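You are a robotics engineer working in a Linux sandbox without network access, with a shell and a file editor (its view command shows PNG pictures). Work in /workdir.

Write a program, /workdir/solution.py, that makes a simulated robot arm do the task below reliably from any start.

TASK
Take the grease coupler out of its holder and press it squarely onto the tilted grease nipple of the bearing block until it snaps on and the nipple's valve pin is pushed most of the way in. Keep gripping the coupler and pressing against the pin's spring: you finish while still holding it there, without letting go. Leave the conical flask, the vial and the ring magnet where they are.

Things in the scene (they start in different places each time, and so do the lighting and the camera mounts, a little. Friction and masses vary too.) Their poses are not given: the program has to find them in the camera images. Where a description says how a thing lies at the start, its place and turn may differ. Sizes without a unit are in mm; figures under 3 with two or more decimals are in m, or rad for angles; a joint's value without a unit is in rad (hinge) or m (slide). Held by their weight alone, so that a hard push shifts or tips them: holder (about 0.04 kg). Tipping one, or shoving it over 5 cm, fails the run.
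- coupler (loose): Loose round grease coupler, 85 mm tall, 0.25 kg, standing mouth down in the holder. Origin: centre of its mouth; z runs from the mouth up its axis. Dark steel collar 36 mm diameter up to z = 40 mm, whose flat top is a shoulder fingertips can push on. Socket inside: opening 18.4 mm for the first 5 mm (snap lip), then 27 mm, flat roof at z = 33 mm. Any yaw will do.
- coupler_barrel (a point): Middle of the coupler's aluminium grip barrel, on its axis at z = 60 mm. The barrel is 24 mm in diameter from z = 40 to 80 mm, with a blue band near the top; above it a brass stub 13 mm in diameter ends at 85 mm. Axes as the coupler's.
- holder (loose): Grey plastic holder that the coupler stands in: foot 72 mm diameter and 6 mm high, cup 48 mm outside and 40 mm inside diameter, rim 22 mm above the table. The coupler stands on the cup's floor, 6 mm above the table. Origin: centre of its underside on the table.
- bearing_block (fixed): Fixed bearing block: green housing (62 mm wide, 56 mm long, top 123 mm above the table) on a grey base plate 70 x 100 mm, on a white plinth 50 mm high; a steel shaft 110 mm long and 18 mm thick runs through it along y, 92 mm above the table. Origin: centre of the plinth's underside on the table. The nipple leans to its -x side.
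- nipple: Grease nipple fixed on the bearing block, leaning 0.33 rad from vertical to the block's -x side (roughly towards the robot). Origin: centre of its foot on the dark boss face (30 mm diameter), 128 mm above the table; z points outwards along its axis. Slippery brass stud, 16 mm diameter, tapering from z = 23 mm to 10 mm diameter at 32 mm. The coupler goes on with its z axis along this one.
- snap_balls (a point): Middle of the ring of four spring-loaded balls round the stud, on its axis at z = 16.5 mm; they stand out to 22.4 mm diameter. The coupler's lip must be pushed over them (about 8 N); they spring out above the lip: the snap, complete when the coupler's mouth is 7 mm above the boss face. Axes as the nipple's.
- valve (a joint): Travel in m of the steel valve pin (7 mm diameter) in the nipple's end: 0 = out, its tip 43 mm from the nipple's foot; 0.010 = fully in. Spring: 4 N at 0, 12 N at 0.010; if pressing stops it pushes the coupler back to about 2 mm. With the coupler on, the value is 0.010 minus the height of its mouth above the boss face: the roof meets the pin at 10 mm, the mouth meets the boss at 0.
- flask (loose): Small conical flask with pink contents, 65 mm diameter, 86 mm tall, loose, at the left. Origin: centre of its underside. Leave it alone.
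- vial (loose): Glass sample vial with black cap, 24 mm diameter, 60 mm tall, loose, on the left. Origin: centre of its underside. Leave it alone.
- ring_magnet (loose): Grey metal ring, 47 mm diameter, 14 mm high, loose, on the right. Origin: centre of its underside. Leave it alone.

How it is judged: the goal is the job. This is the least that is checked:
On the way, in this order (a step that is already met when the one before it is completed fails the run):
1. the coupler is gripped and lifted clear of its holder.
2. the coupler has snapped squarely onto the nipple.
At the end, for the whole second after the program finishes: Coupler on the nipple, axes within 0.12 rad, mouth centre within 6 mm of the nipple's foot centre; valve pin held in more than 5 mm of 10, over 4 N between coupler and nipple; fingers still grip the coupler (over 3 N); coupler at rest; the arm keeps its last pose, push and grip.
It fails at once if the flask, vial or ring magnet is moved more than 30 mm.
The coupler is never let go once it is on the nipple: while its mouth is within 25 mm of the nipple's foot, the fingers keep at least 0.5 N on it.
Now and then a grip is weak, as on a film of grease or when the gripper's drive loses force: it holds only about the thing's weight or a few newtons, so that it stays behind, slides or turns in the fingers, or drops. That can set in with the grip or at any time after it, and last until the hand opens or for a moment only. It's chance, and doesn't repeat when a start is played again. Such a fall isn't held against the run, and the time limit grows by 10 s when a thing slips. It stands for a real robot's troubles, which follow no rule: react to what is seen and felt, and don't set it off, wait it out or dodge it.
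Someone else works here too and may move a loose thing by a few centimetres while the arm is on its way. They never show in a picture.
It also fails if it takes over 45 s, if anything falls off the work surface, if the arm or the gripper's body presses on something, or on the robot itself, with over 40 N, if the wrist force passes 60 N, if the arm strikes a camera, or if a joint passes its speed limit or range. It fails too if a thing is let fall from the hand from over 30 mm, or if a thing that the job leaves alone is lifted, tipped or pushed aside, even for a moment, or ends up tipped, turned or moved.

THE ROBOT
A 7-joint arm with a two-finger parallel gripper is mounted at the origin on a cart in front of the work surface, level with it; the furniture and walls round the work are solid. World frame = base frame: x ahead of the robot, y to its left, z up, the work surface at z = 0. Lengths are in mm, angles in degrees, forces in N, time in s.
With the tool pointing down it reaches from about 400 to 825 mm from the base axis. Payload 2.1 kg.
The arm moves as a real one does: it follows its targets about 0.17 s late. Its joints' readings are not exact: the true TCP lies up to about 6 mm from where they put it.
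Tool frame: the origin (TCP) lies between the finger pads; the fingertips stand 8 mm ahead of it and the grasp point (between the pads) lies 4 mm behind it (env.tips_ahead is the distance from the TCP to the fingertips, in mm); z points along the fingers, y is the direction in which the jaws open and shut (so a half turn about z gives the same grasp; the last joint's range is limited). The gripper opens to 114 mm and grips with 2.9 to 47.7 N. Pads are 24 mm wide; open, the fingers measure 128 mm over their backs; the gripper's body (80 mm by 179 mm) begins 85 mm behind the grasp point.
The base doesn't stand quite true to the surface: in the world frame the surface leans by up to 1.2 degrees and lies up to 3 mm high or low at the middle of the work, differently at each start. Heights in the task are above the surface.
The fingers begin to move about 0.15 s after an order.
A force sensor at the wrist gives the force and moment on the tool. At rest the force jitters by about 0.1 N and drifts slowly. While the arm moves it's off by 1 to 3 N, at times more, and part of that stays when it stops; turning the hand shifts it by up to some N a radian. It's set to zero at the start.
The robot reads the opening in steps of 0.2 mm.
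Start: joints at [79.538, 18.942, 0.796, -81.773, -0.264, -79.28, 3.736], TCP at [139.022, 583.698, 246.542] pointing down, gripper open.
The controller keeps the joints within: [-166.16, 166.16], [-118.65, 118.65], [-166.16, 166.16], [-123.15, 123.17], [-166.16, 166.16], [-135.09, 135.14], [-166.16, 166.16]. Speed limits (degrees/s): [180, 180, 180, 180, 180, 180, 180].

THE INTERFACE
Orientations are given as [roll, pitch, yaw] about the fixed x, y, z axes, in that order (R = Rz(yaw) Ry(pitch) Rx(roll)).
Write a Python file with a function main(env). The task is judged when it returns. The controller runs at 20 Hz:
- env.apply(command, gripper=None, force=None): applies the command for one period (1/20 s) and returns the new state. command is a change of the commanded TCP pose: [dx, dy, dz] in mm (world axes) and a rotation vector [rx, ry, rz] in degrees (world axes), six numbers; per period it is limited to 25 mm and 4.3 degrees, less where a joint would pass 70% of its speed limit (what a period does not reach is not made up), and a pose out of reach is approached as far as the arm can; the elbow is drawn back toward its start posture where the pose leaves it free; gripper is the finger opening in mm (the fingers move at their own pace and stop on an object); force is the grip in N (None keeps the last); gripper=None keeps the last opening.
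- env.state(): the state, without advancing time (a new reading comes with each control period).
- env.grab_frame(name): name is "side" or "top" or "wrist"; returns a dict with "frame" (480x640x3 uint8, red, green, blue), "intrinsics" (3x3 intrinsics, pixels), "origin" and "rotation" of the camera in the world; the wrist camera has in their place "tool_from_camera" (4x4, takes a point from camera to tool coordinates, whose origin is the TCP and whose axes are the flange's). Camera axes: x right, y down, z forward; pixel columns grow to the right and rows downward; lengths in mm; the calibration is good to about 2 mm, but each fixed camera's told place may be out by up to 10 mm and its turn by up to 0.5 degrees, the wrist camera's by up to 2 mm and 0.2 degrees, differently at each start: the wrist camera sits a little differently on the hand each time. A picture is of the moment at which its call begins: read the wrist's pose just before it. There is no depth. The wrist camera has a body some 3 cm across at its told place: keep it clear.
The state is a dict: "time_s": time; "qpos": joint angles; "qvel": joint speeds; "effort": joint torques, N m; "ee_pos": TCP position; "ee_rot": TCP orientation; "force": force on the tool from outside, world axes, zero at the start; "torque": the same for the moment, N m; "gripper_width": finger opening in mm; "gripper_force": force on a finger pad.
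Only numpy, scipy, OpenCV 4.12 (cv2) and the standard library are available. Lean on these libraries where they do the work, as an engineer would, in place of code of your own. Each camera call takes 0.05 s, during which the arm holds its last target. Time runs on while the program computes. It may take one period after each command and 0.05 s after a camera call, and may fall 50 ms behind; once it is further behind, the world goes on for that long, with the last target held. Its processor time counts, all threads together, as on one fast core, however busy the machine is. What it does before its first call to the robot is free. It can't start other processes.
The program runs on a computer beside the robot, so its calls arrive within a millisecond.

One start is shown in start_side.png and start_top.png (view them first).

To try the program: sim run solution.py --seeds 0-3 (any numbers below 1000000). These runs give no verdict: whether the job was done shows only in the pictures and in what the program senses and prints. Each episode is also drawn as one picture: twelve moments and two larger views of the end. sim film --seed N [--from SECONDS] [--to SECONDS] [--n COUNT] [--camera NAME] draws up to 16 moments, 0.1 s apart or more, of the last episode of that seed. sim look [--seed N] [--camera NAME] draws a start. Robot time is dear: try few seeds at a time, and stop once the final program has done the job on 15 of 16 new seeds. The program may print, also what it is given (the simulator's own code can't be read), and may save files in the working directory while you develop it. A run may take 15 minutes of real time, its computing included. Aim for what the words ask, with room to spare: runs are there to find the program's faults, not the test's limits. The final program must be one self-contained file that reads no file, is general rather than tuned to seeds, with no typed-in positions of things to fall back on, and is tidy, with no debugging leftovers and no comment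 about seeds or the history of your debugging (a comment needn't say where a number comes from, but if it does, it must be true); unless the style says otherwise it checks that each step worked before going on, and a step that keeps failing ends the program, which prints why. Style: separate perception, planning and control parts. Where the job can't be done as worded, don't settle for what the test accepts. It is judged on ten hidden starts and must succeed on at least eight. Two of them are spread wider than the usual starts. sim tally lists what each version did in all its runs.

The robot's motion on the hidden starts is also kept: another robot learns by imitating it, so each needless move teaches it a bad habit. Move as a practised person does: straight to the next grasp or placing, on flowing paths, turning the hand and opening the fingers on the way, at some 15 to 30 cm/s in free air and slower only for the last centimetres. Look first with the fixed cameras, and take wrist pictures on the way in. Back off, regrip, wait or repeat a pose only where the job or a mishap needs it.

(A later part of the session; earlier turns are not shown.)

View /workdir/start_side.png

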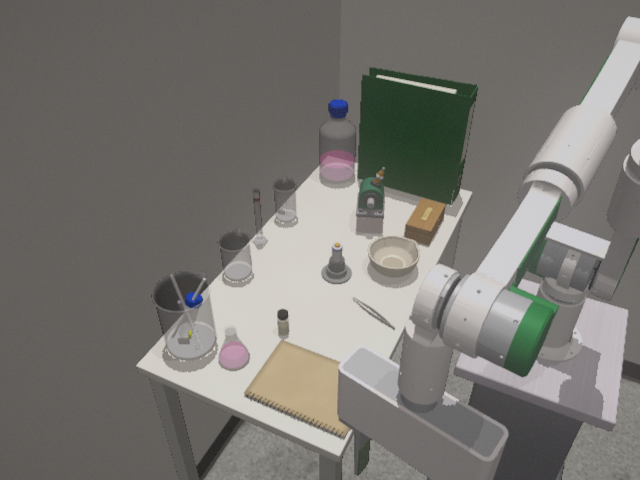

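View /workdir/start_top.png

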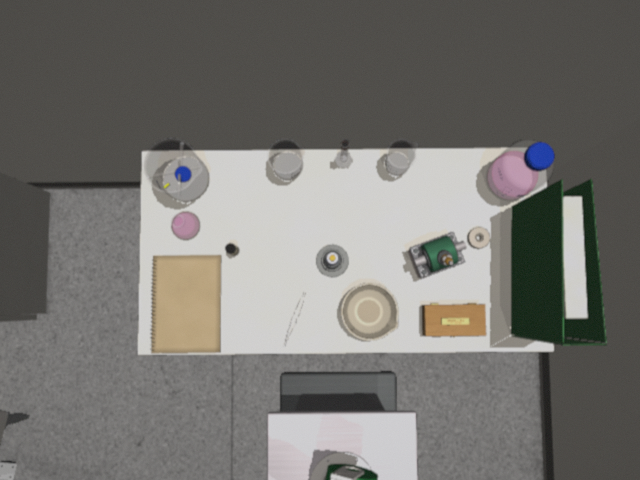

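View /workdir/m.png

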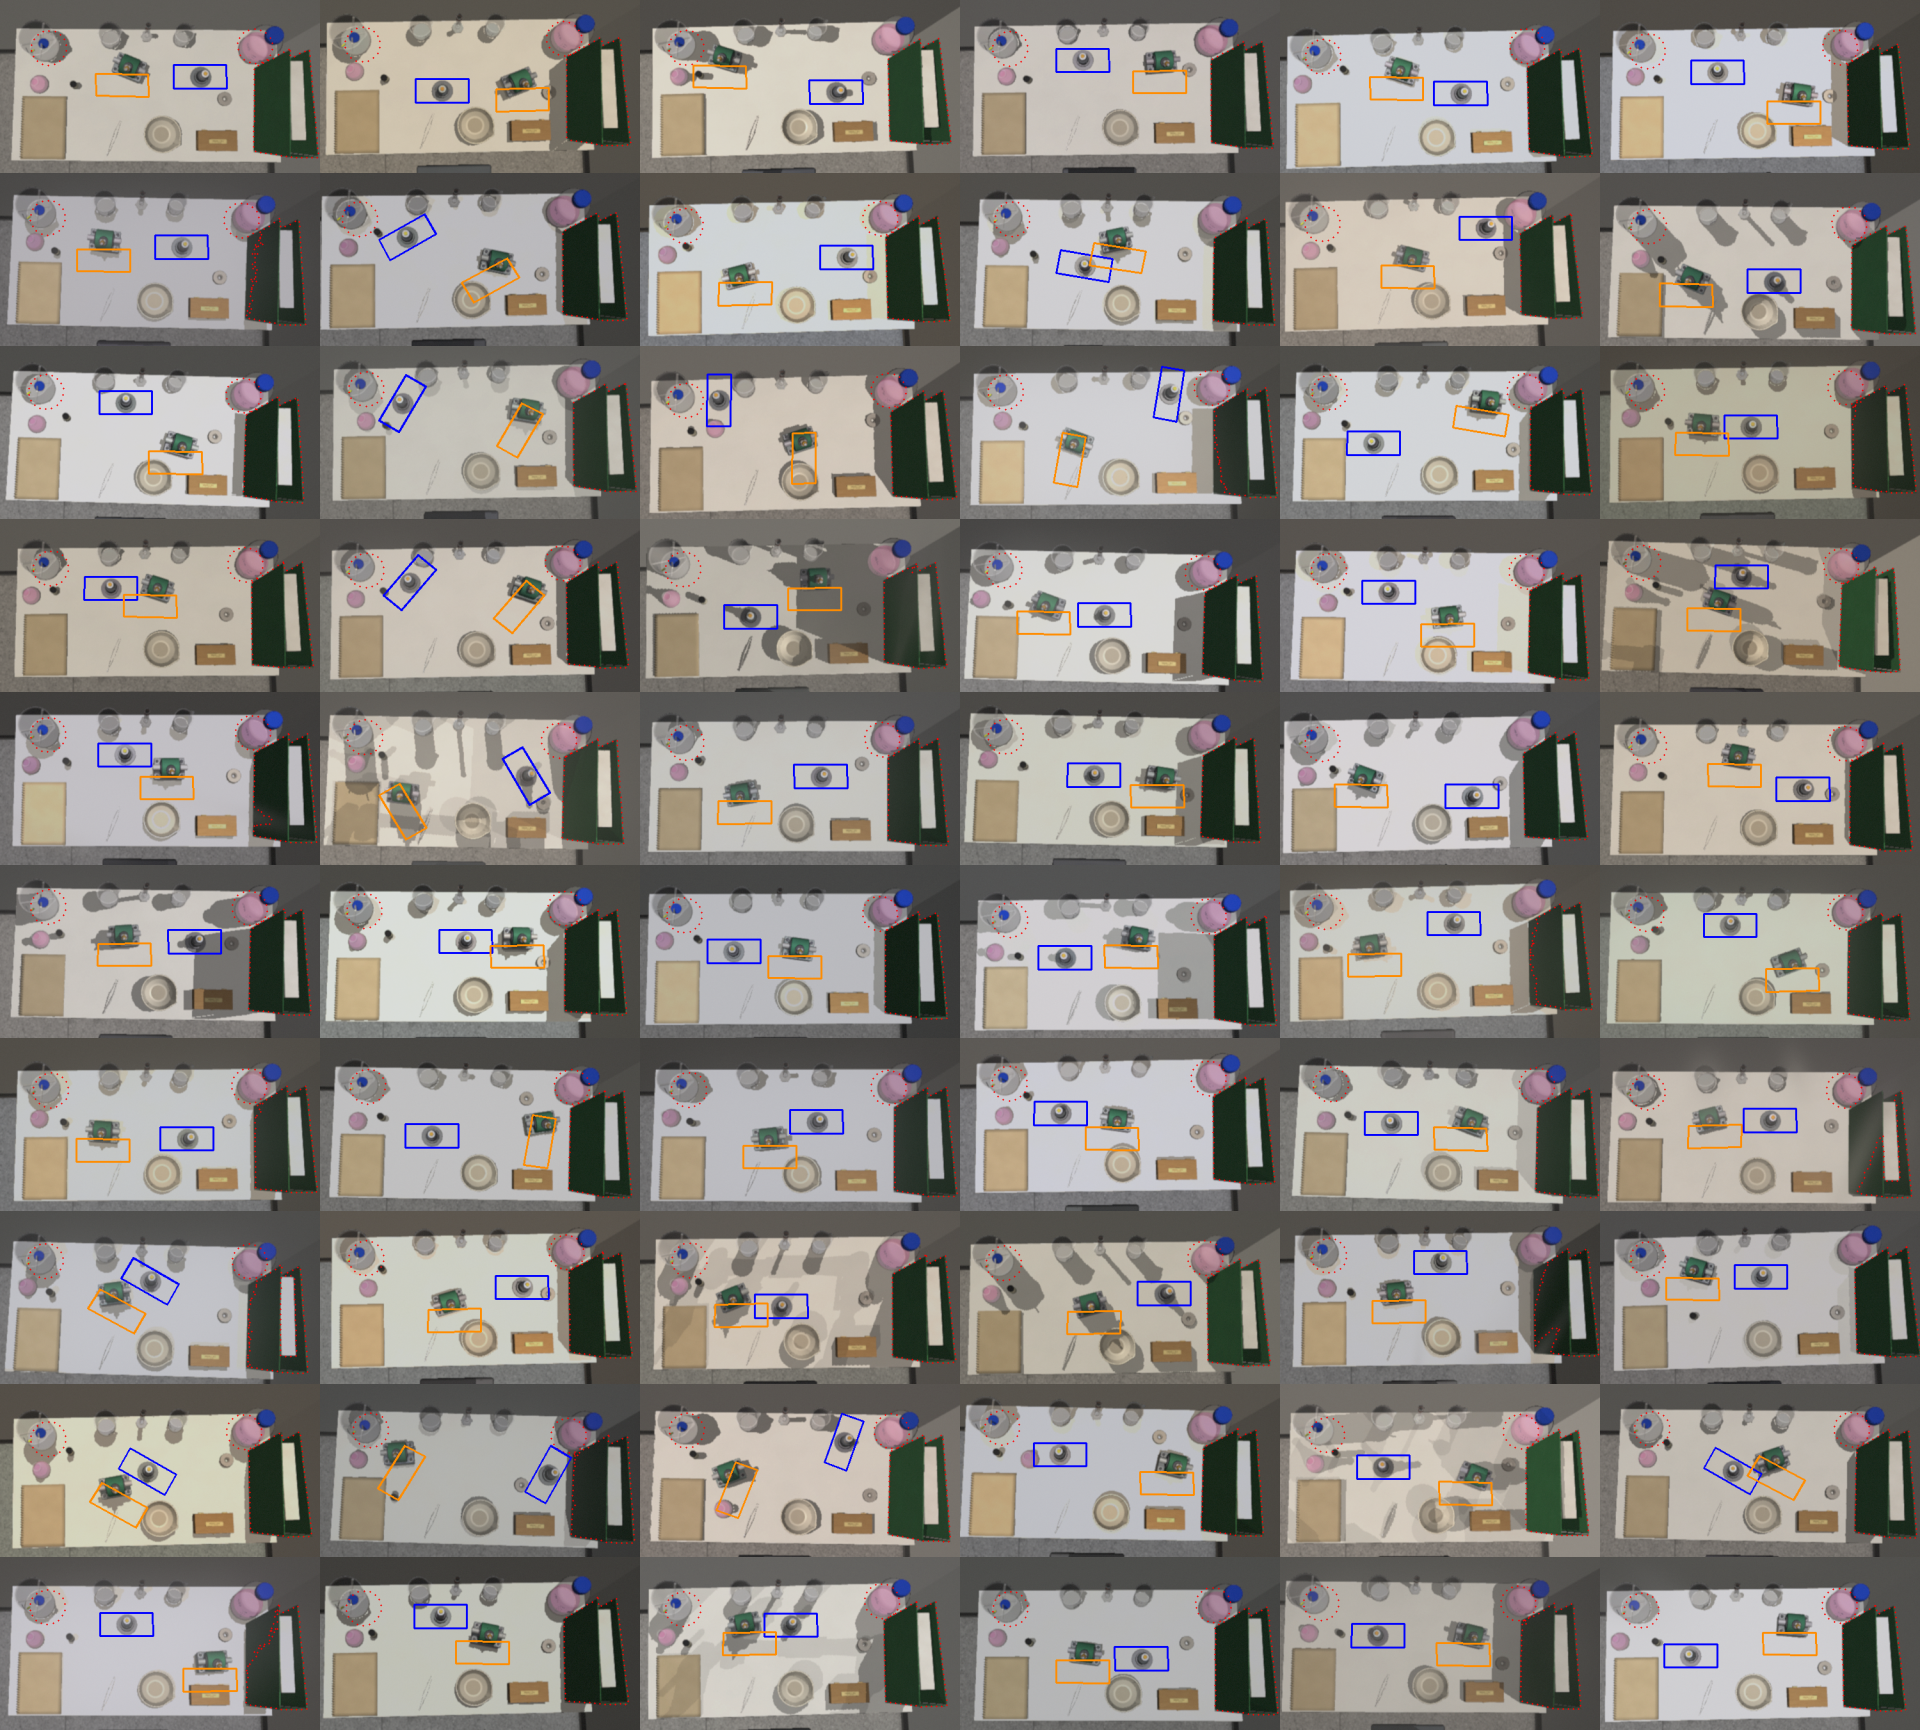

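```bash
cd /workdir; cat solution.py dev/rec.py > dev/w.py; sim run dev/w.py --seeds 0-1
```

```text
seed 0: ran (12.77 s, 0.07 s of it while the program computed)
  peaks (forces smoothed over 0.04 s; joint_speed as a share of its limit): {'wrist_N': 23.7, 'joint_speed': 0.3}
  printed:
    pick 3.02 [ 562.5 -195.9    6. ] 0 1
    pick 3.27 [ 553.7 -202.1    4.9] 1 1
    pick 3.52 [ 553.7 -201.8    1.5] 2 1
    pick 3.77 [ 554.4 -200.4    2.2] 3 1
    pick 4.02 [ 554.9 -199.9    2.7] 4 1
    pick 4.27 [ 554.8 -199.8    2.6] 5 1
    yaw 0.0 held [-0.5 -1.4 44.8] 34.68
    carry 5.42 True [-1.6  0.5 43.8] [-0.6  0.4] [569.8  46.  129.3] 1 34.7 45.0
    carry 5.67 True [-1.3  0.7 42.2] [-0.3  0.5] [569.8  46.  129.3] 1 34.7 45.0
    carry 5.92 True [-1.1  0.7 41.6] [-0.2  0.5] [569.8  46.  129.3] 1 34.7 45.0
    carry 6.17 True [-1.   0.8 41.1] [-0.1  0.6] [569.8  46.  129.3] 1 34.7 45.0
    carry 6.42 True [-1.   0.7 41.3] [-0.2  0.6] [569.8  46.  129.3] 1 34.7 45.0
    carry 6.67 True [-1.1  0.6 41.6] [-0.2  0.6] [569.8  46.  129.3] 1 34.7 45.0
    carry 6.92 True [-1.2  0.5 41.9] [-0.3  0.6] [569.9  46.6 129.5] 2 34.7 45.0
    carry 7.17 True [-1.   0.6 41.1] [-0.2  0.6] [569.6  46.3 129.3] 3 34.7 45.0
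    carry 7.42 True [-1.   0.6 41.4] [-0.3  0.6] [569.5  45.9 129.4] 4 34.7 45.0
    press 7.52 55.0 [ 0.4  3.1 66.3] [0. 0. 0.] [0. 0. 0.]
    press 7.57 53.0 [ 0.3  3.3 62.1] [ 0.   0.2 -0.3] [0. 0. 0.]
    press 7.62 51.0 [-0.1  3.1 58.6] [-0.2 -0.3  0. ] [0. 0. 0.]
    press 7.67 49.0 [-0.1  2.9 55.7] [-0.5 -0.3 -0.2] [0. 0. 0.]
    press 7.72 47.0 [-0.1  2.8 53. ] [0.1 0.2 0.3] [0. 0. 0.]
    press 7.77 45.0 [-0.2  2.6 50.6] [-0.  -0.1  0.6] [0. 0. 0.]
    press 7.82 43.0 [-0.2  2.5 48.3] [0.2 0.5 0.1] [0. 0. 0.]
    press 7.87 41.0 [-0.3  2.4 46. ] [ 0.5 -0.1  0.6] [0. 0. 0.]
    press 7.92 39.0 [-0.3  2.2 43.9] [-0.2  0.8  1. ] [0. 0. 0.]
    press 7.97 37.1 [-0.3  2.1 41.8] [ 0.2 -0.3  0.1] [0. 0. 0.]
    press 8.02 35.2 [-0.3  2.  39.7] [ 0.1 -0.8 -0.1] [0. 0. 0.]
    press 8.07 33.5 [-0.3  1.9 37.7] [-0.3  0.2  0. ] [0. 0. 0.]
    press 8.12 31.9 [-0.4  1.8 35.7] [-0.2 -0.2  0.3] [0. 0. 0.]
    press 8.17 30.5 [-0.4  1.6 33.9] [-0.3 -0.6  0.2] [0. 0. 0.]
    press 8.22 29.0 [-0.3  1.5 32.2] [-0.2 -0.3  0.3] [0. 0. 0.]
    press 8.27 27.7 [-0.3  1.4 30.6] [ 0.3 -0.1 -0.3] [0. 0. 0.]
    press 8.32 26.5 [-0.3  1.4 29.1] [ 0.2 -0.5 -0. ] [0. 0. 0.]
    press 8.37 25.3 [-0.3  1.3 27.6] [ 0.1 -1.1 -0.3] [0. 0. 0.]
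    press 8.42 24.3 [-0.3  1.3 26.3] [ 0.1 -0.4  0.1] [0. 0. 0.]
    press 8.47 23.2 [-0.3  1.3 25. ] [-0.2 -0.7  0. ] [0. 0. 0.]
    press 8.52 22.3 [-0.3  1.3 23.9] [-0.3 -0.  -0.2] [0. 0. 0.]
    press 8.57 21.3 [-0.3  1.3 22.8] [ 0.4 -0.3 -0.7] [0. 0. 0.]
    press 8.62 20.5 [-0.3  1.2 21.7] [ 0.4 -1.1 -0.3] [0. 0. 0.]
    press 8.67 19.6 [ 0.1  0.9 21. ] [ 0.3 -1.6  1.7] [0. 0. 0.]
    press 8.72 18.8 [ 0.5  0.5 20.4] [-0.1 -1.3  5.8] [0. 0. 0.]
    press 8.77 18.0 [ 0.9  0.6 20.2] [ 0.1 -1.8  8.4] [0. 0. 0.]
    press 8.82 17.3 [ 1.3  0.8 19.9] [-1.  -2.  11.4] [-0. -0.  0.]
    press 8.87 16.5 [ 1.8  1.2 19.7] [-0.9 -2.2 13.3] [-0. -0.  0.]
    press 8.92 15.8 [ 1.9  1.4 19.2] [-0.8 -2.3 13.4] [-0. -0.  0.]
    press 8.97 15.2 [ 2.   1.4 18.4] [-0.7 -2.9 11.4] [-0. -0.  0.]
    press 9.02 14.6 [ 1.6  1.2 17.3] [-0.4 -2.1  7.6] [-0. -0.  0.]
    press 9.07 13.9 [ 0.9  0.9 15.6] [-0.6 -2.1  3.5] [-0. -0.  0.]
    press 9.12 13.4 [ 0.5  0.7 14.2] [-0.1 -1.9  3. ] [-0. -0.  0.]
    press 9.17 12.8 [ 0.3  0.7 13.1] [ 0.4 -1.2  2. ] [-0. -0.  0.]
    press 9.22 12.3 [ 0.1  0.4 12. ] [ 0.4 -1.6 -1.1] [-0. -0.  0.]
    press 9.27 11.8 [-0.1 -0.  10.6] [ 0.9  0.3 -2.7] [-0. -0.  0.]
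    press 9.32 11.3 [-0.2 -0.1  9.8] [ 1.2 -0.4 -2.8] [-0. -0.  0.]
    press 9.37 10.8 [-0.2 -0.1  9.5] [ 1.2 -0.4 -1.8] [-0. -0.  0.]
    press 9.42 10.3 [-0.2 -0.1  9.1] [ 1.1 -0.6 -2. ] [-0. -0.  0.]
    press 9.47 9.8 [-0.2 -0.1  8.7] [ 1.1 -1.1 -2.5] [-0. -0.  0.]
    press 9.52 9.3 [-0.2 -0.1  8.4] [ 0.5 -1.1 -1.8] [-0. -0.  0.]
    press 9.57 8.8 [-0.2 -0.   8.2] [ 0.6 -1.3  0.5] [-0. -0.  0.]
    press 9.62 8.3 [-0.1  0.   8.1] [ 0.5 -1.6  2.2] [-0. -0.  0.]
    press 9.67 7.8 [0.  0.2 8. ] [-0.  -2.3  3.7] [-0. -0.  0.]
    press 9.72 7.3 [0.1 0.3 7.7] [-0.5 -2.5  4.7] [-0.  -0.1  0. ]
    press 9.77 6.8 [0.2 0.6 7.4] [-0.6 -2.2  5.6] [-0.  -0.1  0. ]
    press 9.82 6.3 [0.4 1.1 7. ] [-0.3 -2.   5.4] [-0.  -0.1  0. ]
    press 9.87 5.8 [0.5 1.4 6.7] [-0.5 -2.3  6.4] [-0.  -0.1  0. ]
    press 9.92 5.3 [0.5 1.4 6.2] [-0.7 -2.2  6.8] [-0.  -0.1  0. ]
    press 9.97 4.8 [0.5 1.4 5.6] [-1.2 -2.6  7.2] [-0.  -0.1  0. ]
    press 10.02 4.3 [0.5 1.5 5. ] [-0.9 -2.4  7.8] [-0.  -0.1  0. ]
    press 10.07 3.8 [0.5 1.4 4.5] [-0.4 -2.3  8.2] [-0.  -0.1  0. ]
    press 10.12 3.3 [0.5 1.4 3.9] [ 0.  -2.3  8.3] [-0.  -0.1  0. ]
    press 10.17 2.8 [0.5 1.4 3.5] [-0.9 -2.2  9.2] [-0.  -0.1  0. ]
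    press 10.22 2.3 [0.5 1.5 3.1] [-0.9 -2.5  9.5] [-0.  -0.1  0. ]
    press 10.27 1.8 [0.5 1.5 2.6] [-1.  -2.6  9.6] [-0.  -0.2  0. ]
    press 10.32 1.3 [0.5 1.5 2.2] [-0.6 -3.  10. ] [-0.  -0.2  0. ]
    press 10.37 0.8 [0.5 1.5 1.8] [-0.8 -3.1 10.3] [-0.1 -0.2  0. ]
    press 10.42 0.3 [0.5 1.5 1.3] [-0.8 -2.8 11.1] [-0.1 -0.2  0. ]
    press 10.47 -0.2 [0.5 1.5 0.9] [-0.6 -2.4 11.1] [-0.1 -0.2  0. ]
    press 10.52 -0.7 [0.5 1.5 0.5] [-0.9 -3.  11.4] [-0.1 -0.2  0. ]
    press 10.57 -1.2 [0.5 1.4 0.2] [-1.4 -3.5 13.3] [-0.1 -0.3  0. ]
    press 10.62 -1.7 [0.5 1.5 0.2] [-0.9 -3.8 14.6] [-0.1 -0.3  0. ]
    press 10.67 -2.2 [0.6 1.5 0.1] [-1.7 -3.8 18.2] [-0.1 -0.4  0. ]
    hold [0.6 1.5 0.1] [-2.4 -4.2 21. ]
    hold [0.6 1.5 0. ] [-3.  -4.5 22.6]
    hold [0.6 1.5 0. ] [-3.2 -4.6 23.1]
    hold [0.6 1.5 0. ] [-3.2 -4.6 23.6]
    hold [0.6 1.5 0. ] [-3.2 -4.7 23.9]
    hold [0.6 1.5 0. ] [-3.4 -4.7 24.2]
    hold [0.6 1.5 0. ] [-3.2 -4.7 24.1]
    hold [0.6 1.5 0. ] [-3.2 -4.5 24.2]
    hold [0.6 1.5 0. ] [-3.3 -4.8 24.4]
    hold [0.6 1.5 0. ] [-3.3 -4.8 24.6]
    hold [0.6 1.5 0. ] [-3.5 -4.6 24.3]
    hold [0.6 1.5 0. ] [-3.1 -4.6 24.7]
    hold [0.6 1.5 0. ] [-3.2 -4.8 24.7]
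    hold [0.6 1.5 0. ] [-3.1 -4.7 25. ]
    hold [0.6 1.5 0. ] [-2.8 -4.9 25. ]
    hold [0.6 1.5 0. ] [-3.1 -4.6 25. ]
    data/r_ca71f074.pkl
seed 1: ran (11.75 s)
  peaks (forces smoothed over 0.04 s; joint_speed as a share of its limit): {'wrist_N': 20.51, 'joint_speed': 0.38}
  printed:
    pick 1.95 [476.3  59.2   6. ] 0 0
    pick 2.2 [479.8  41.2   3.9] 1 0
    pick 2.45 [480.   42.1   3.5] 2 0
    pick 2.7 [480.5  43.1   3.8] 3 0
    pick 2.95 [480.7  43.5   2.9] 4 0
    pick 3.2 [480.6  43.9   2.6] 5 0
    yaw 0.0 held [-2.7 -0.6 47.6] 34.272
    carry 4.3 True [-2.8 -0.6 45.1] [ 1.  -0.2] [ 486.9 -193.6  128. ] 0 34.3 45.0
    carry 4.55 True [-2.6 -0.7 45.2] [ 0.9 -0.2] [ 486.9 -193.6  128. ] 0 34.3 45.0
    carry 4.8 True [-2.7 -0.8 44.8] [ 1.1 -0.1] [ 486.9 -193.6  128. ] 0 34.3 45.0
    carry 5.05 True [-2.8 -0.8 44.6] [ 1.2 -0. ] [ 486.9 -193.6  128. ] 0 34.3 45.0
    carry 5.3 True [-2.9 -1.  45.6] [ 1. -0.] [ 486.9 -193.6  128. ] 0 34.3 45.0
    carry 5.55 True [-2.9 -1.  45. ] [1.1 0. ] [ 490.2 -210.9  124.9] 1 34.3 45.0
    carry 5.8 True [-2.9 -1.1 45.2] [1.1 0.1] [ 490.6 -209.8  125.6] 2 34.3 45.0
    carry 6.05 True [-3.  -1.  45.4] [1.  0.1] [ 491.3 -209.   126.4] 3 34.3 45.0
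    carry 6.3 True [-2.9 -1.  45. ] [1.1 0.1] [ 491.8 -208.8  126.6] 4 34.3 45.0
    press 6.4 55.0 [ 2.3 -0.5 66.2] [0. 0. 0.] [0. 0. 0.]
    press 6.45 53.0 [ 4.2  0.6 61.9] [ 0.  -0.6 -0.7] [0. 0. 0.]
    press 6.5 51.0 [ 3.  -0.4 58.7] [-0.7 -0.8 -0. ] [0. 0. 0.]
    press 6.55 49.0 [ 2.1 -1.4 56.1] [0.  0.8 0.9] [0. 0. 0.]
    press 6.6 47.0 [ 1.2 -2.6 53.8] [-0.6 -0.2 -0.1] [0. 0. 0.]
    press 6.65 45.0 [ 0.6 -3.1 51.6] [-0.8 -1.   0.5] [0. 0. 0.]
    press 6.7 43.0 [ 0.8 -2.8 49.2] [-1.4 -1.   1.1] [0. 0. 0.]
    press 6.75 41.0 [ 0.8 -2.6 46.9] [ 0.2 -0.2  0.3] [0. 0. 0.]
    press 6.8 39.0 [ 0.8 -2.4 44.6] [-0.8  0.6 -0.7] [0. 0. 0.]
    press 6.85 37.1 [ 0.8 -2.2 42.5] [ 0.1  0.3 -0.4] [0. 0. 0.]
    press 6.9 35.2 [ 0.8 -2.  40.3] [-0.  -0.2 -0.2] [0. 0. 0.]
    press 6.95 33.5 [ 0.8 -1.8 38.2] [-0.3  0.6  0.4] [0. 0. 0.]
    press 7.0 31.9 [ 0.8 -1.6 36.2] [0.1 0.  0.1] [0. 0. 0.]
    press 7.05 30.5 [ 0.9 -1.4 34.4] [ 0.6 -0.2 -0.5] [0. 0. 0.]
    press 7.1 29.0 [ 0.9 -1.2 32.6] [0.2 0.4 0.2] [0. 0. 0.]
    press 7.15 27.7 [ 1.  -1.1 30.9] [0.5 1.  0.2] [0. 0. 0.]
    press 7.2 26.5 [ 1.  -1.  29.4] [-0.1  0.4 -0.2] [0. 0. 0.]
    press 7.25 25.3 [ 0.9 -1.  27.9] [ 0.1 -0.1 -0. ] [0. 0. 0.]
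    press 7.3 24.3 [ 0.8 -0.9 26.6] [-0.1 -0.6 -0.2] [0. 0. 0.]
    press 7.35 23.2 [ 0.8 -0.9 25.3] [-0.4 -0.1  0.5] [0. 0. 0.]
    press 7.4 22.3 [ 0.8 -1.  24.2] [ 0.2 -0.4  0.2] [0. 0. 0.]
    press 7.45 21.3 [ 0.8 -1.  23.1] [0.8 0.1 2.6] [0. 0. 0.]
    press 7.5 20.5 [ 1.2 -1.3 22.7] [0.8 0.7 6.1] [0. 0. 0.]
    press 7.55 19.6 [ 1.7 -1.6 22.3] [0.7 1.3 8.9] [0. 0. 0.]
    press 7.6 18.8 [ 1.1 -0.7 20.7] [-0.3  1.9  3.9] [0. 0. 0.]
    press 7.65 18.0 [ 0.9 -0.2 20. ] [-0.2  2.7 10.3] [-0.  0.  0.]
    press 7.7 17.3 [ 1.7 -0.8 19.6] [ 0.4  2.7 12.3] [0. 0. 0.]
    press 7.75 16.5 [ 1.9 -1.1 19.3] [ 0.2  2.8 13.6] [0. 0. 0.]
    press 7.8 15.8 [ 2.  -1.4 18.8] [ 0.2  3.3 13.1] [0.  0.1 0. ]
    press 7.85 15.2 [ 1.4 -1.2 17.9] [-0.3  4.2  9.6] [0.  0.1 0. ]
    press 7.9 14.6 [ 1.1 -0.8 16.2] [-0.   2.3  5. ] [0.  0.1 0. ]
    press 7.95 13.9 [ 0.8 -0.3 14.4] [0.1 0.2 2.5] [0.  0.1 0. ]
    press 8.0 13.4 [ 1.2  0.1 13.4] [0.  1.1 2.7] [0.  0.1 0. ]
    press 8.05 12.8 [ 0.8  0.1 12.7] [-0.3  1.6  1.1] [0.  0.1 0. ]
    press 8.1 12.3 [ 0.3 -0.  11.9] [-0.2  1.1  0.1] [0.  0.1 0. ]
    press 8.15 11.8 [ 0.1  0.1 10.9] [ 0.1  0.  -1.8] [0.  0.1 0. ]
    press 8.2 11.3 [ 0.2  0.3 10. ] [-0.1  0.5 -2.7] [0.  0.1 0. ]
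    press 8.25 10.8 [0.2 0.4 9.6] [-0.7  0.4 -1.3] [0.  0.1 0. ]
    press 8.3 10.3 [0.2 0.4 9.2] [-0.4  1.1 -1.2] [0.  0.1 0. ]
    press 8.35 9.8 [0.2 0.4 8.6] [-0.7  0.6 -2.3] [0.  0.1 0. ]
    press 8.4 9.3 [0.3 0.3 8.2] [-0.2  0.8 -0.8] [0.  0.1 0. ]
    press 8.45 8.8 [0.3 0.3 8.1] [-0.5  1.9  1.7] [0.  0.1 0. ]
    press 8.5 8.3 [0.4 0.2 7.9] [-0.5  2.5  3.4] [-0.   0.1  0. ]
    press 8.55 7.8 [ 0.5 -0.2  7.6] [-0.7  3.1  4.4] [-0.   0.2  0. ]
    press 8.6 7.3 [ 0.6 -0.6  7.2] [-0.9  3.2  4.2] [-0.   0.2  0. ]
    press 8.65 6.8 [ 0.7 -1.   6.8] [-0.7  2.6  5.3] [-0.   0.2  0. ]
    press 8.7 6.3 [ 0.8 -1.1  6.5] [-0.6  3.   6.5] [-0.   0.2  0. ]
    press 8.75 5.8 [ 0.8 -1.2  6.2] [-0.3  3.   7.3] [-0.   0.2  0. ]
    press 8.8 5.3 [ 0.8 -1.2  5.8] [-0.7  3.2  7.4] [-0.   0.3  0. ]
    press 8.85 4.8 [ 0.8 -1.2  5.3] [-0.5  3.1  7.9] [-0.   0.3  0. ]
    press 8.9 4.3 [ 0.8 -1.2  4.9] [-0.7  3.3  8.2] [-0.   0.3  0. ]
    press 8.95 3.8 [ 0.8 -1.2  4.4] [-0.6  3.5  8.5] [-0.   0.3  0. ]
    press 9.0 3.3 [ 0.8 -1.2  4. ] [-0.5  3.3  9. ] [-0.   0.4  0. ]
    press 9.05 2.8 [ 0.8 -1.2  3.6] [-0.2  3.4  9. ] [-0.   0.4  0. ]
    press 9.1 2.3 [ 0.8 -1.2  3.2] [-0.6  3.6  9.6] [-0.1  0.4  0. ]
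    press 9.15 1.8 [ 0.8 -1.2  2.8] [-0.1  3.8 10.1] [-0.1  0.5  0. ]
    press 9.2 1.3 [ 0.8 -1.2  2.4] [-0.2  3.9 10.3] [-0.1  0.5  0. ]
    press 9.25 0.8 [ 0.9 -1.3  2. ] [ 0.1  4.  10.6] [-0.1  0.5  0. ]
    press 9.3 0.3 [ 0.9 -1.3  1.6] [-0.1  4.2 10.9] [-0.1  0.6  0. ]
    press 9.35 -0.2 [ 0.9 -1.3  1.3] [-0.6  4.  11.2] [-0.1  0.6  0. ]
    press 9.4 -0.7 [ 0.9 -1.3  0.9] [-0.6  4.4 11.2] [-0.1  0.7  0. ]
    press 9.45 -1.2 [ 0.9 -1.3  0.6] [-0.5  4.6 11.8] [-0.1  0.7  0. ]
    press 9.5 -1.7 [ 0.9 -1.3  0.3] [-0.5  4.8 12.9] [-0.1  0.8  0. ]
    press 9.55 -2.2 [ 1.  -1.3  0.3] [-0.3  5.2 13.9] [-0.1  0.8  0. ]
    press 9.6 -2.7 [ 1.1 -1.4  0.3] [ 0.2  6.4 16. ] [-0.1  0.9  0. ]
    press 9.65 -3.2 [ 1.1 -1.4  0.2] [-0.7  6.2 18.2] [-0.1  1.   0. ]
    hold [ 1.  -1.4  0.2] [-0.7  7.  19.6]
    hold [ 1.1 -1.4  0.2] [-0.7  7.5 20.9]
    hold [ 1.1 -1.4  0.2] [-1.1  7.6 21.4]
    hold [ 1.1 -1.4  0.2] [-1.1  7.9 21.5]
    hold [ 1.1 -1.4  0.2] [-1.1  7.8 21.6]
    hold [ 1.1 -1.4  0.2] [-1.2  8.  21.6]
    hold [ 1.1 -1.4  0.2] [-1.1  8.  21.5]
    hold [ 1.1 -1.4  0.2] [-1.1  8.2 21.8]
    hold [ 1.1 -1.4  0.2] [-1.3  8.1 21.5]
    hold [ 1.1 -1.4  0.2] [-1.1  8.  21.6]
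    hold [ 1.1 -1.4  0.1] [-1.   7.8 21.7]
    hold [ 1.1 -1.4  0.2] [-1.2  7.8 21.6]
    hold [ 1.1 -1.4  0.1] [-1.2  8.  21.7]
    hold [ 1.1 -1.4  0.2] [-1.3  7.9 21.8]
    hold [ 1.1 -1.4  0.2] [-1.   8.2 21.6]
    hold [ 1.1 -1.4  0.2] [-1.   8.1 21.6]
    data/r_b55f1e73.pkl
seed 0 drawn, picture: /workdir/pics/film_6_0.png
seed 1 drawn, picture: /workdir/pics/film_6_1.png
2 run
```

```bash
cd /workdir; cat > dev/t5.py <<'E'
import sys,pickle,numpy as np
np.set_printoptions(precision=1,suppress=True,linewidth=200)
d=pickle.load(open(sys.argv[1],'rb')); L=d['log']
t=np.array([l['time_s'] for l in L]); c=np.array([139.022,583.698,246.542])+np.cumsum([l['cmd'][:3] for l in L],0); m=np.array([l['ee_pos'] for l in L])
at=lambda x:c[np.clip(np.searchsorted(t,x+1e-3)-1,0,None)]
e=m-sum(w*at(t-.05*j) for j,w in zip(range(1,7),(.05,.2,.31,.29,.15,0)))
e2=m-sum(w*at(t-.05*j) for j,w in zip(range(0,5),(.05,.2,.31,.29,.15)))
for i in range(len(t)):
    if float(sys.argv[2])<t[i]<float(sys.argv[3]): print('%.2f'%t[i],c[i],m[i],e[i],e2[i],L[i]['force'],'%.1f %.1f'%(L[i]['gripper_width'],L[i]['gripper_force']))
E
python3 dev/t5.py data/r_ca71f074.pkl 2.5 8.2
```

```text
2.52 [522.5 144.5 232.2] [503.2 183.5 233.5] [-1.2 -3.6  0.2] [-7.1  9.2  0.6] [ 4.2 -4.  -0.7] 56.1 0.0
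2.57 [527.1 131.2 231.9] [508.9 170.7 233.2] [-1.3 -3.6  0.2] [-6.8  9.4  0.6] [ 5.6 -4.1  0.8] 56.1 0.0
2.62 [531.3 117.7 231.5] [514.3 157.8 232.9] [-1.4 -3.5  0.2] [-6.5  9.6  0.6] [ 5.6 -4.2 -0.5] 56.1 0.0
2.67 [535.1 104.2 231.2] [519.3 144.7 232.5] [-1.5 -3.5  0.2] [-6.3  9.8  0.5] [ 6.  -3.9 -0.5] 56.1 0.0
2.72 [538.4  90.5 230.9] [523.9 131.5 232.2] [-1.6 -3.5  0.2] [-5.9  9.9  0.6] [ 7.  -1.8 -2. ] 56.1 0.0
2.77 [541.4  76.8 230.6] [528.1 118.1 231.9] [-1.7 -3.4  0.2] [-5.6 10.1  0.6] [ 8.  -2.  -1.9] 56.1 0.0
2.82 [543.9  62.9 230.3] [531.9 104.7 231.5] [-1.9 -3.4  0.2] [-5.3 10.2  0.6] [ 6.7 -4.  -0.4] 56.1 0.0
2.87 [546.   49.  229.9] [535.3  91.1 231.2] [-2.  -3.3  0.2] [-5.  10.4  0.6] [ 6.6 -5.9  0.5] 56.1 0.0
2.92 [547.8  35.1 229.6] [538.2  77.4 230.9] [-2.1 -3.3  0.2] [-4.7 10.5  0.5] [ 8.4 -5.1 -0.5] 56.1 0.0
2.97 [549.9  14.1 229.2] [540.8  63.7 230.6] [-2.2 -3.2  0.2] [-4.5 11.   0.6] [ 7.3 -4.5  1.3] 56.1 0.0
3.07 [551.7  -6.9 228.7] [545.   34.2 229.9] [-2.2 -3.8  0.2] [-3.8  9.8  0.5] [ 6.3 -4.5  0.5] 56.1 0.0
3.12 [552.8 -20.9 228.4] [546.4  20.  229.7] [-2.4 -4.4  0.4] [-3.7  8.7  0.6] [ 7.4 -6.3 -0.6] 56.1 0.0
3.17 [553.9 -34.9 228.1] [547.8   7.2 229.4] [-2.3 -4.1  0.3] [-3.5  9.   0.6] [ 5.6 -6.6 -1.1] 56.1 0.0
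3.22 [555.6 -55.9 227.6] [549.2  -5.4 229.1] [-2.1 -3.6  0.3] [-3.2 10.7  0.6] [ 6.  -8.1  0.9] 56.1 0.0
3.32 [555.3 -78.3 226.7] [552.  -35.  228.4] [-1.6 -3.1  0.3] [-2.6 10.7  0.6] [ 9.3 -9.7 -0.4] 56.1 0.0
3.37 [555.2 -93.3 226.1] [552.3 -49.6 228.2] [-2.4 -3.9  0.4] [-3.   9.5  0.8] [ 6.5 -8.7 -0.1] 56.1 0.0
3.42 [ 555.2 -108.2  225.3] [552.8 -63.  227.7] [-2.4 -3.9  0.3] [-2.6 10.   0.8] [ 4.8 -7.7  1.3] 56.1 0.0
3.47 [ 555.6 -130.1  223.8] [553.2 -76.  227.1] [-2.2 -3.   0.2] [-2.1 12.2  0.9] [ 6.9 -6.5 -0.1] 56.1 0.0
3.57 [ 556.3 -151.6  220.6] [ 553.5 -107.8  225.5] [-1.8 -2.9  0.1] [-1.9 11.5  1.1] [ 8.2 -9.9 -0.6] 56.1 0.0
3.62 [ 556.8 -164.9  217.7] [ 552.6 -122.7  224.7] [-2.9 -3.4  0.3] [-3.1 10.1  1.6] [ 6.  -8.2 -1.3] 56.1 0.0
3.67 [ 557.2 -176.4  214. ] [ 552.2 -135.9  223.1] [-3.5 -3.1  0.1] [-3.9 10.1  2. ] [ 6.2 -8.1 -0.6] 56.1 0.0
3.72 [ 557.8 -189.9  206.4] [ 552.5 -149.1  220.9] [-3.6 -3.1 -0.2] [-4.  10.3  2.8] [ 6.1 -8.5  0.3] 56.1 0.0
3.82 [ 558.4 -199.   196.3] [ 553.8 -176.   213.8] [-3.3 -3.3 -0.4] [-3.8  6.7  4. ] [10.2 -8.  -0.6] 56.1 0.0
3.87 [ 558.7 -203.2  187.5] [ 552.4 -187.1  209.9] [-5.2 -4.4  0.1] [-5.5  3.3  5.4] [ 7.5 -8.9  0.2] 56.1 0.0
3.92 [ 558.9 -205.9  176.7] [ 552.9 -193.5  204.6] [-5.  -3.2  0. ] [-5.4  2.6  6.6] [ 7.3 -8.3 -1.4] 56.1 0.0
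3.97 [ 559.1 -207.5  157.5] [ 554.4 -199.6  198.4] [-3.9 -3.4  0.4] [-4.2  1.1  9.2] [ 6.6 -8.3  0.4] 56.1 0.0
4.07 [ 559.1 -207.3  136.5] [ 557.2 -208.2  178.4] [-1.6 -3.7  0.4] [-1.8 -1.8 11.9] [ 7.  -9.2  1.7] 56.1 0.0
4.12 [ 559.1 -207.   122.6] [ 556.6 -209.6  168.1] [-2.3 -3.2  1.5] [-2.4 -2.3 13.6] [ 7.6 -9.5  1.2] 56.1 0.0
4.17 [ 559.1 -206.8  110. ] [ 556.7 -210.5  155.5] [-2.4 -3.3  1.1] [-2.4 -3.2 13.9] [  6.8 -10.7   0.4] 56.1 0.0
4.22 [ 559.1 -206.4   93.8] [ 557.1 -210.9  142.2] [-2.  -3.5  0.5] [-2.1 -3.8 14.2] [ 7.3 -9.8  1.3] 56.1 0.0
4.32 [ 559.1 -206.2   80.6] [ 557.8 -210.6  116.1] [-1.3 -3.7  2.5] [-1.3 -4.  13.9] [ 7.4 -8.1 -0.7] 56.1 0.0
4.37 [ 559.  -205.9   73.4] [ 558.  -210.3  106.1] [-1.1 -3.7  4. ] [-1.1 -3.9 13.6] [ 5.8 -7.7 -0.6] 56.1 0.0
4.42 [ 559.  -205.5   67.5] [ 558.4 -209.6   96.5] [-0.7 -3.2  3.9] [-0.7 -3.4 12.2] [ 5.6 -7.6  0. ] 56.1 0.0
4.47 [ 558.8 -205.1   63. ] [ 558.7 -208.6   87.7] [-0.4 -2.4  3.4] [-0.4 -2.6 10.8] [ 7.  -6.5 -1.6] 56.1 0.0
4.52 [ 558.7 -204.8   59.6] [ 558.6 -208.1   80.1] [-0.5 -2.2  3.3] [-0.4 -2.5 10.2] [ 7.3 -7.9 -1.1] 56.1 0.0
4.57 [ 558.5 -204.5   56.2] [ 558.5 -207.7   73.7] [-0.5 -2.1  3.8] [-0.3 -2.4  8.9] [ 7.7 -7.7 -0.9] 56.1 0.0
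4.62 [ 558.3 -204.1   53. ] [ 558.5 -207.1   68.3] [-0.4 -1.8  3.4] [-0.2 -2.2  7.5] [ 7.1 -8.6 -0.3] 56.1 0.0
4.67 [ 558.1 -203.7   50.8] [ 558.5 -206.4   63.6] [-0.2 -1.5  2.8] [-0.  -1.9  6.3] [ 7.2 -9.3 -0.7] 56.1 0.0
4.72 [ 557.9 -203.4   49.4] [ 558.4 -205.7   59.4] [-0.1 -1.2  2.2] [ 0.  -1.5  5.1] [ 6.7 -8.5 -0. ] 56.1 0.0
4.77 [ 557.7 -203.1   48.8] [ 558.2 -205.    56. ] [-0.1 -0.8  1.7] [ 0.1 -1.2  4.2] [ 6.2 -9.1 -0.1] 56.1 0.0
4.82 [ 557.5 -202.8   48.8] [ 558.  -204.4   53.5] [-0.1 -0.6  1.6] [ 0.1 -0.9  3.3] [ 7.1 -8.1 -0.6] 56.1 0.0
4.87 [ 557.3 -202.5   48.9] [ 557.9 -203.9   51.7] [-0.1 -0.4  1.5] [ 0.1 -0.7  2.4] [ 7.2 -8.4  0. ] 56.1 0.0
4.92 [ 557.1 -202.3   49. ] [ 557.7 -203.6   50.4] [-0.  -0.4  1.2] [ 0.2 -0.7  1.5] [ 7.4 -7.9  0.3] 56.1 0.0
4.97 [ 556.9 -202.1   49.2] [ 557.5 -203.2   49.3] [-0.1 -0.3  0.3] [ 0.1 -0.6  0.4] [ 7.3 -8.   0.3] 53.0 0.0
5.02 [ 556.7 -201.9   49.4] [ 557.1 -202.8   48.2] [-0.2 -0.2 -0.7] [-0.1 -0.5 -0.8] [ 7.3 -8.5 -0.1] 47.7 0.0
5.07 [ 556.6 -201.8   49.7] [ 556.7 -202.4   47.4] [-0.5 -0.  -1.6] [-0.3 -0.2 -1.8] [ 7.2 -9.2  0.3] 41.4 1.3
5.12 [ 556.5 -201.6   50.1] [ 555.7 -201.3   47.3] [-1.3  0.9 -1.9] [-1.1  0.7 -2.1] [ 6.2 -8.1 -0.9] 35.1 34.4
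5.17 [ 556.4 -201.6   50.5] [ 555.7 -201.2   47.3] [-1.1  0.8 -2.1] [-1.   0.6 -2.4] [ 6.8 -8.4 -2.3] 34.7 45.0
5.22 [ 556.3 -201.5   51.9] [ 555.6 -201.3   47.4] [-1.   0.6 -2.3] [-0.9  0.4 -2.6] [ 7.3 -8.3 -2.6] 34.7 45.0
5.27 [ 556.3 -201.5   54. ] [ 555.5 -201.3   48. ] [-1.   0.4 -2. ] [-0.9  0.4 -2.7] [ 7.4 -8.6 -2.7] 34.7 45.0
5.32 [ 556.2 -201.4   57.5] [ 555.7 -201.3   49.2] [-0.8  0.3 -1.5] [-0.7  0.3 -2.7] [ 7.2 -8.1 -3.5] 34.7 45.0
5.37 [ 556.2 -201.3   63. ] [ 555.8 -201.3   51.1] [-0.6  0.2 -0.8] [-0.5  0.1 -2.9] [ 7.1 -8.  -2.6] 34.7 45.0
5.47 [ 556.1 -201.2   70.3] [ 554.8 -201.1   56.4] [-1.4  0.3 -0.6] [-1.4  0.2 -4. ] [ 6.6 -8.1 -2.4] 34.7 45.0
5.52 [ 556.1 -201.1   76.9] [ 553.8 -200.8   59.2] [-2.4  0.6 -1.2] [-2.4  0.5 -5.1] [ 6.1 -8.7 -2.3] 34.7 45.0
5.57 [ 556.1 -201.    85. ] [ 553.1 -200.5   63.5] [-3.1  0.8 -0.8] [-3.   0.7 -5.6] [ 6.3 -8.7 -2.4] 34.7 45.0
5.62 [ 556.1 -200.5   99.5] [ 552.9 -200.3   69.4] [-3.3  1.   0.3] [-3.2  0.8 -6.3] [ 6.4 -7.3 -2.9] 34.7 45.0
5.72 [ 556.3 -199.2  116.4] [ 553.6 -200.1   85.7] [-2.5  0.8  1.7] [-2.6  0.6 -7. ] [ 6.9 -9.4 -1.1] 34.7 45.0
5.77 [ 556.4 -198.1  129.5] [ 555.1 -200.4   94. ] [-1.1  0.3  1.2] [-1.1 -0.2 -8.2] [ 8.2 -9.2 -3.1] 34.7 45.0
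5.82 [ 556.5 -196.7  143.3] [ 556.5 -200.5  104.1] [ 0.3 -0.3  1.9] [ 0.2 -1.1 -8.9] [ 8.2 -9.5 -2.7] 34.7 45.0
5.87 [ 556.3 -193.6  163.9] [ 556.4 -200.2  115.8] [ 0.2 -0.7  2.9] [ 0.1 -1.9 -9.8] [  7.4 -10.   -2.8] 34.7 45.0
5.97 [ 555.8 -188.8  184.1] [ 555.4 -198.5  142.8] [-1.  -1.9  2.4] [ -1.   -3.6 -10.9] [ 9.2 -8.5  1. ] 34.7 45.0
6.02 [ 555.4 -184.2  197.3] [ 554.5 -196.8  154.8] [-1.8 -1.9  1. ] [ -1.7  -4.2 -11.8] [ 7.3 -7.7 -2. ] 34.7 45.0
6.07 [ 554.8 -178.3  210. ] [ 553.2 -195.   167.6] [-3.  -2.3  1. ] [ -2.7  -5.5 -11.6] [ 6.4 -7.2 -1.5] 34.7 45.0
6.12 [ 553.5 -166.7  227.4] [ 552.8 -192.   181.1] [-3.1 -2.5  1.9] [ -2.7  -7.1 -11.5] [ 6.6 -8.2 -1.9] 34.7 45.0
6.22 [ 551.8 -151.7  241.4] [ 552.3 -180.1  208.1] [-2.5 -1.4  1.3] [ -1.8  -8.2 -10.4] [  5.9 -11.    0.2] 34.7 45.0
6.27 [ 550.5 -140.   249.2] [ 553.1 -173.2  219.6] [-0.9 -1.3  1.1] [-0.1 -9.1 -9.1] [ 5.5 -9.3 -1.6] 34.7 45.0
6.32 [ 549.  -127.6  255.8] [ 552.7 -166.   230.9] [-0.5 -1.9  2.2] [  0.6 -11.3  -6.6] [  5.5 -10.5   0.3] 34.7 45.0
6.37 [ 546.7 -108.   263.6] [ 551.3 -156.5  240.8] [-0.9 -1.8  3.2] [  0.4 -13.2  -4.9] [ 6.1 -9.9 -1.2] 34.7 45.0
6.47 [544.4 -87.9 269.6] [ 548.7 -130.4  256.5] [-0.6 -0.5  2.8] [  0.9 -12.9  -3. ] [ 4.8 -9.4 -0.3] 34.7 45.0
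6.52 [542.8 -74.1 272.7] [ 548.4 -117.7  261.9] [ 0.6 -0.2  2.4] [  2.  -12.5  -2.2] [ 5.8 -9.8 -2.1] 34.7 45.0
6.57 [541.1 -60.3 275.2] [ 546.1 -105.8  266.6] [-0.4 -0.6  2.5] [  1.1 -13.2  -1.3] [  4.8 -10.1  -1.3] 34.7 45.0
6.62 [538.7 -39.3 278. ] [544.4 -93.3 270.7] [-0.6 -0.7  2.9] [  1.1 -14.6  -0.5] [ 6.8 -8.1 -0.7] 34.7 45.0
6.72 [536.2 -18.4 279.6] [540.7 -65.1 277.1] [-0.8 -1.9  2.8] [  0.8 -15.5   0.7] [ 8.  -9.7  1.5] 34.7 45.0
6.77 [534.6  -4.3 279.9] [540.1 -50.1 279.1] [ 0.2 -0.5  2.7] [  1.8 -13.6   1.2] [ 7.9 -7.5 -1.1] 34.7 45.0
6.82 [533.1   9.6 279.3] [538.1 -37.2 280.6] [-0.3 -0.7  2.6] [  1.2 -13.8   1.7] [ 7.4 -9.3 -0.5] 34.7 45.0
6.87 [531.4  28.1 276.9] [536.4 -23.5 281.5] [-0.4 -0.1  2.6] [  1.2 -14.3   2.3] [ 7.5 -8.6  2.4] 34.7 45.0
6.97 [530.6  43.  272.6] [533.5   5.9 281.1] [-0.1 -0.1  2.1] [  1.2 -12.7   3.2] [ 6.7 -6.2  0.3] 34.7 45.0
7.02 [530.7  50.8 268.5] [532.6  17.  280.1] [ 0.3 -1.6  2.3] [  1.2 -12.4   4.2] [ 6.6 -8.1  1.2] 34.7 45.0
7.07 [531.3  56.4 263.6] [531.8  27.1 278.2] [ 0.4 -2.3  2.2] [  0.8 -11.6   5. ] [ 6.2 -8.4  1.4] 34.7 45.0
7.12 [533.4  61.6 254.2] [531.4  37.  275.1] [ 0.5 -1.6  1.9] [ 0.4 -9.8  5.8] [ 6.2 -6.5  1. ] 34.7 45.0
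7.22 [536.4  63.  243.1] [532.1  51.5 267.3] [ 0.5 -2.6  3.3] [-0.5 -7.1  8.8] [ 6.3 -6.4 -0.1] 34.7 45.0
7.27 [538.1  63.  237.1] [533.2  55.5 262.6] [ 0.6 -3.1  4. ] [-0.7 -5.7 10. ] [ 5.5 -6.7  0.6] 34.7 45.0
7.32 [539.4  62.8 232.3] [535.1  58.1 256.2] [ 1.2 -3.1  3.6] [-0.4 -4.3  9.9] [ 7.8 -7.   0.8] 34.7 45.0
7.37 [540.9  62.3 226.7] [536.2  59.6 248.9] [ 0.7 -2.8  2.6] [-1.  -3.2  9. ] [ 7.3 -7.6  0.3] 34.7 45.0
7.47 [542.4  61.6 221.7] [538.7  61.9 236.2] [-0.2 -0.8  2.3] [-1.4 -0.6  6.6] [ 6.1 -6.8 -0.4] 34.7 45.0
7.52 [542.9  61.2 219.9] [539.8  62.2 231.7] [-0.3 -0.3  2.1] [-1.3  0.   5.5] [ 7.  -7.7 -0. ] 34.7 45.0
7.57 [543.4  60.6 217.9] [541.   61.9 227.8] [-0.1 -0.2  1.6] [-0.9  0.1  4.4] [ 7.3 -7.5 -0.6] 34.7 45.0
7.62 [544.   60.2 215.8] [541.7  61.5 224.4] [-0.2 -0.3  1. ] [-0.9  0.2  3.6] [ 6.7 -7.9 -0.4] 34.7 45.0
7.67 [544.6  59.8 213.7] [542.5  61.  221.5] [-0.1 -0.3  0.7] [-0.8  0.2  3.1] [ 6.3 -7.8 -0.8] 34.7 45.0
7.72 [545.2  59.4 211.7] [543.3  60.5 219. ] [-0.  -0.3  0.6] [-0.6  0.2  2.7] [ 6.9 -7.5 -0.1] 34.7 45.0
7.77 [545.7  59.  209.8] [543.9  60.1 216.7] [ 0.1 -0.2  0.3] [-0.5  0.2  2.4] [ 6.5 -7.6  0.3] 34.7 45.0
7.82 [546.3  58.6 207.8] [544.5  59.8 214.5] [ 0.1 -0.1  0.2] [-0.5  0.2  2.2] [ 7.1 -7.2 -0.1] 34.7 45.0
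7.87 [546.9  58.3 205.9] [545.1  59.4 212.4] [ 0.1 -0.1  0.1] [-0.5  0.3  2. ] [ 7.1 -7.9  0.6] 34.7 45.0
7.92 [547.5  57.9 204. ] [545.7  59.1 210.3] [ 0.1 -0.1 -0. ] [-0.4  0.3  1.9] [ 6.6 -6.6  0.8] 34.7 45.0
7.97 [548.   57.6 202.2] [546.3  58.7 208.3] [ 0.1 -0.  -0.1] [-0.5  0.3  1.8] [ 6.7 -7.8  0.3] 34.7 45.0
8.02 [548.5  57.2 200.4] [546.8  58.4 206.4] [ 0.1 -0.  -0.1] [-0.5  0.3  1.8] [ 6.6 -8.5  0.1] 34.7 45.0
8.07 [549.   56.9 198.8] [547.4  58.  204.5] [ 0.1 -0.  -0.1] [-0.5  0.3  1.7] [ 6.5 -7.2  0.2] 34.7 45.0
8.12 [549.5  56.6 197.3] [547.9  57.7 202.6] [ 0.1  0.  -0.1] [-0.5  0.3  1.6] [ 6.5 -7.6  0.5] 34.7 45.0
8.17 [549.9  56.4 195.9] [548.4  57.4 200.9] [ 0.   0.  -0.1] [-0.5  0.3  1.5] [ 6.2 -7.9  0.3] 34.7 45.0
```

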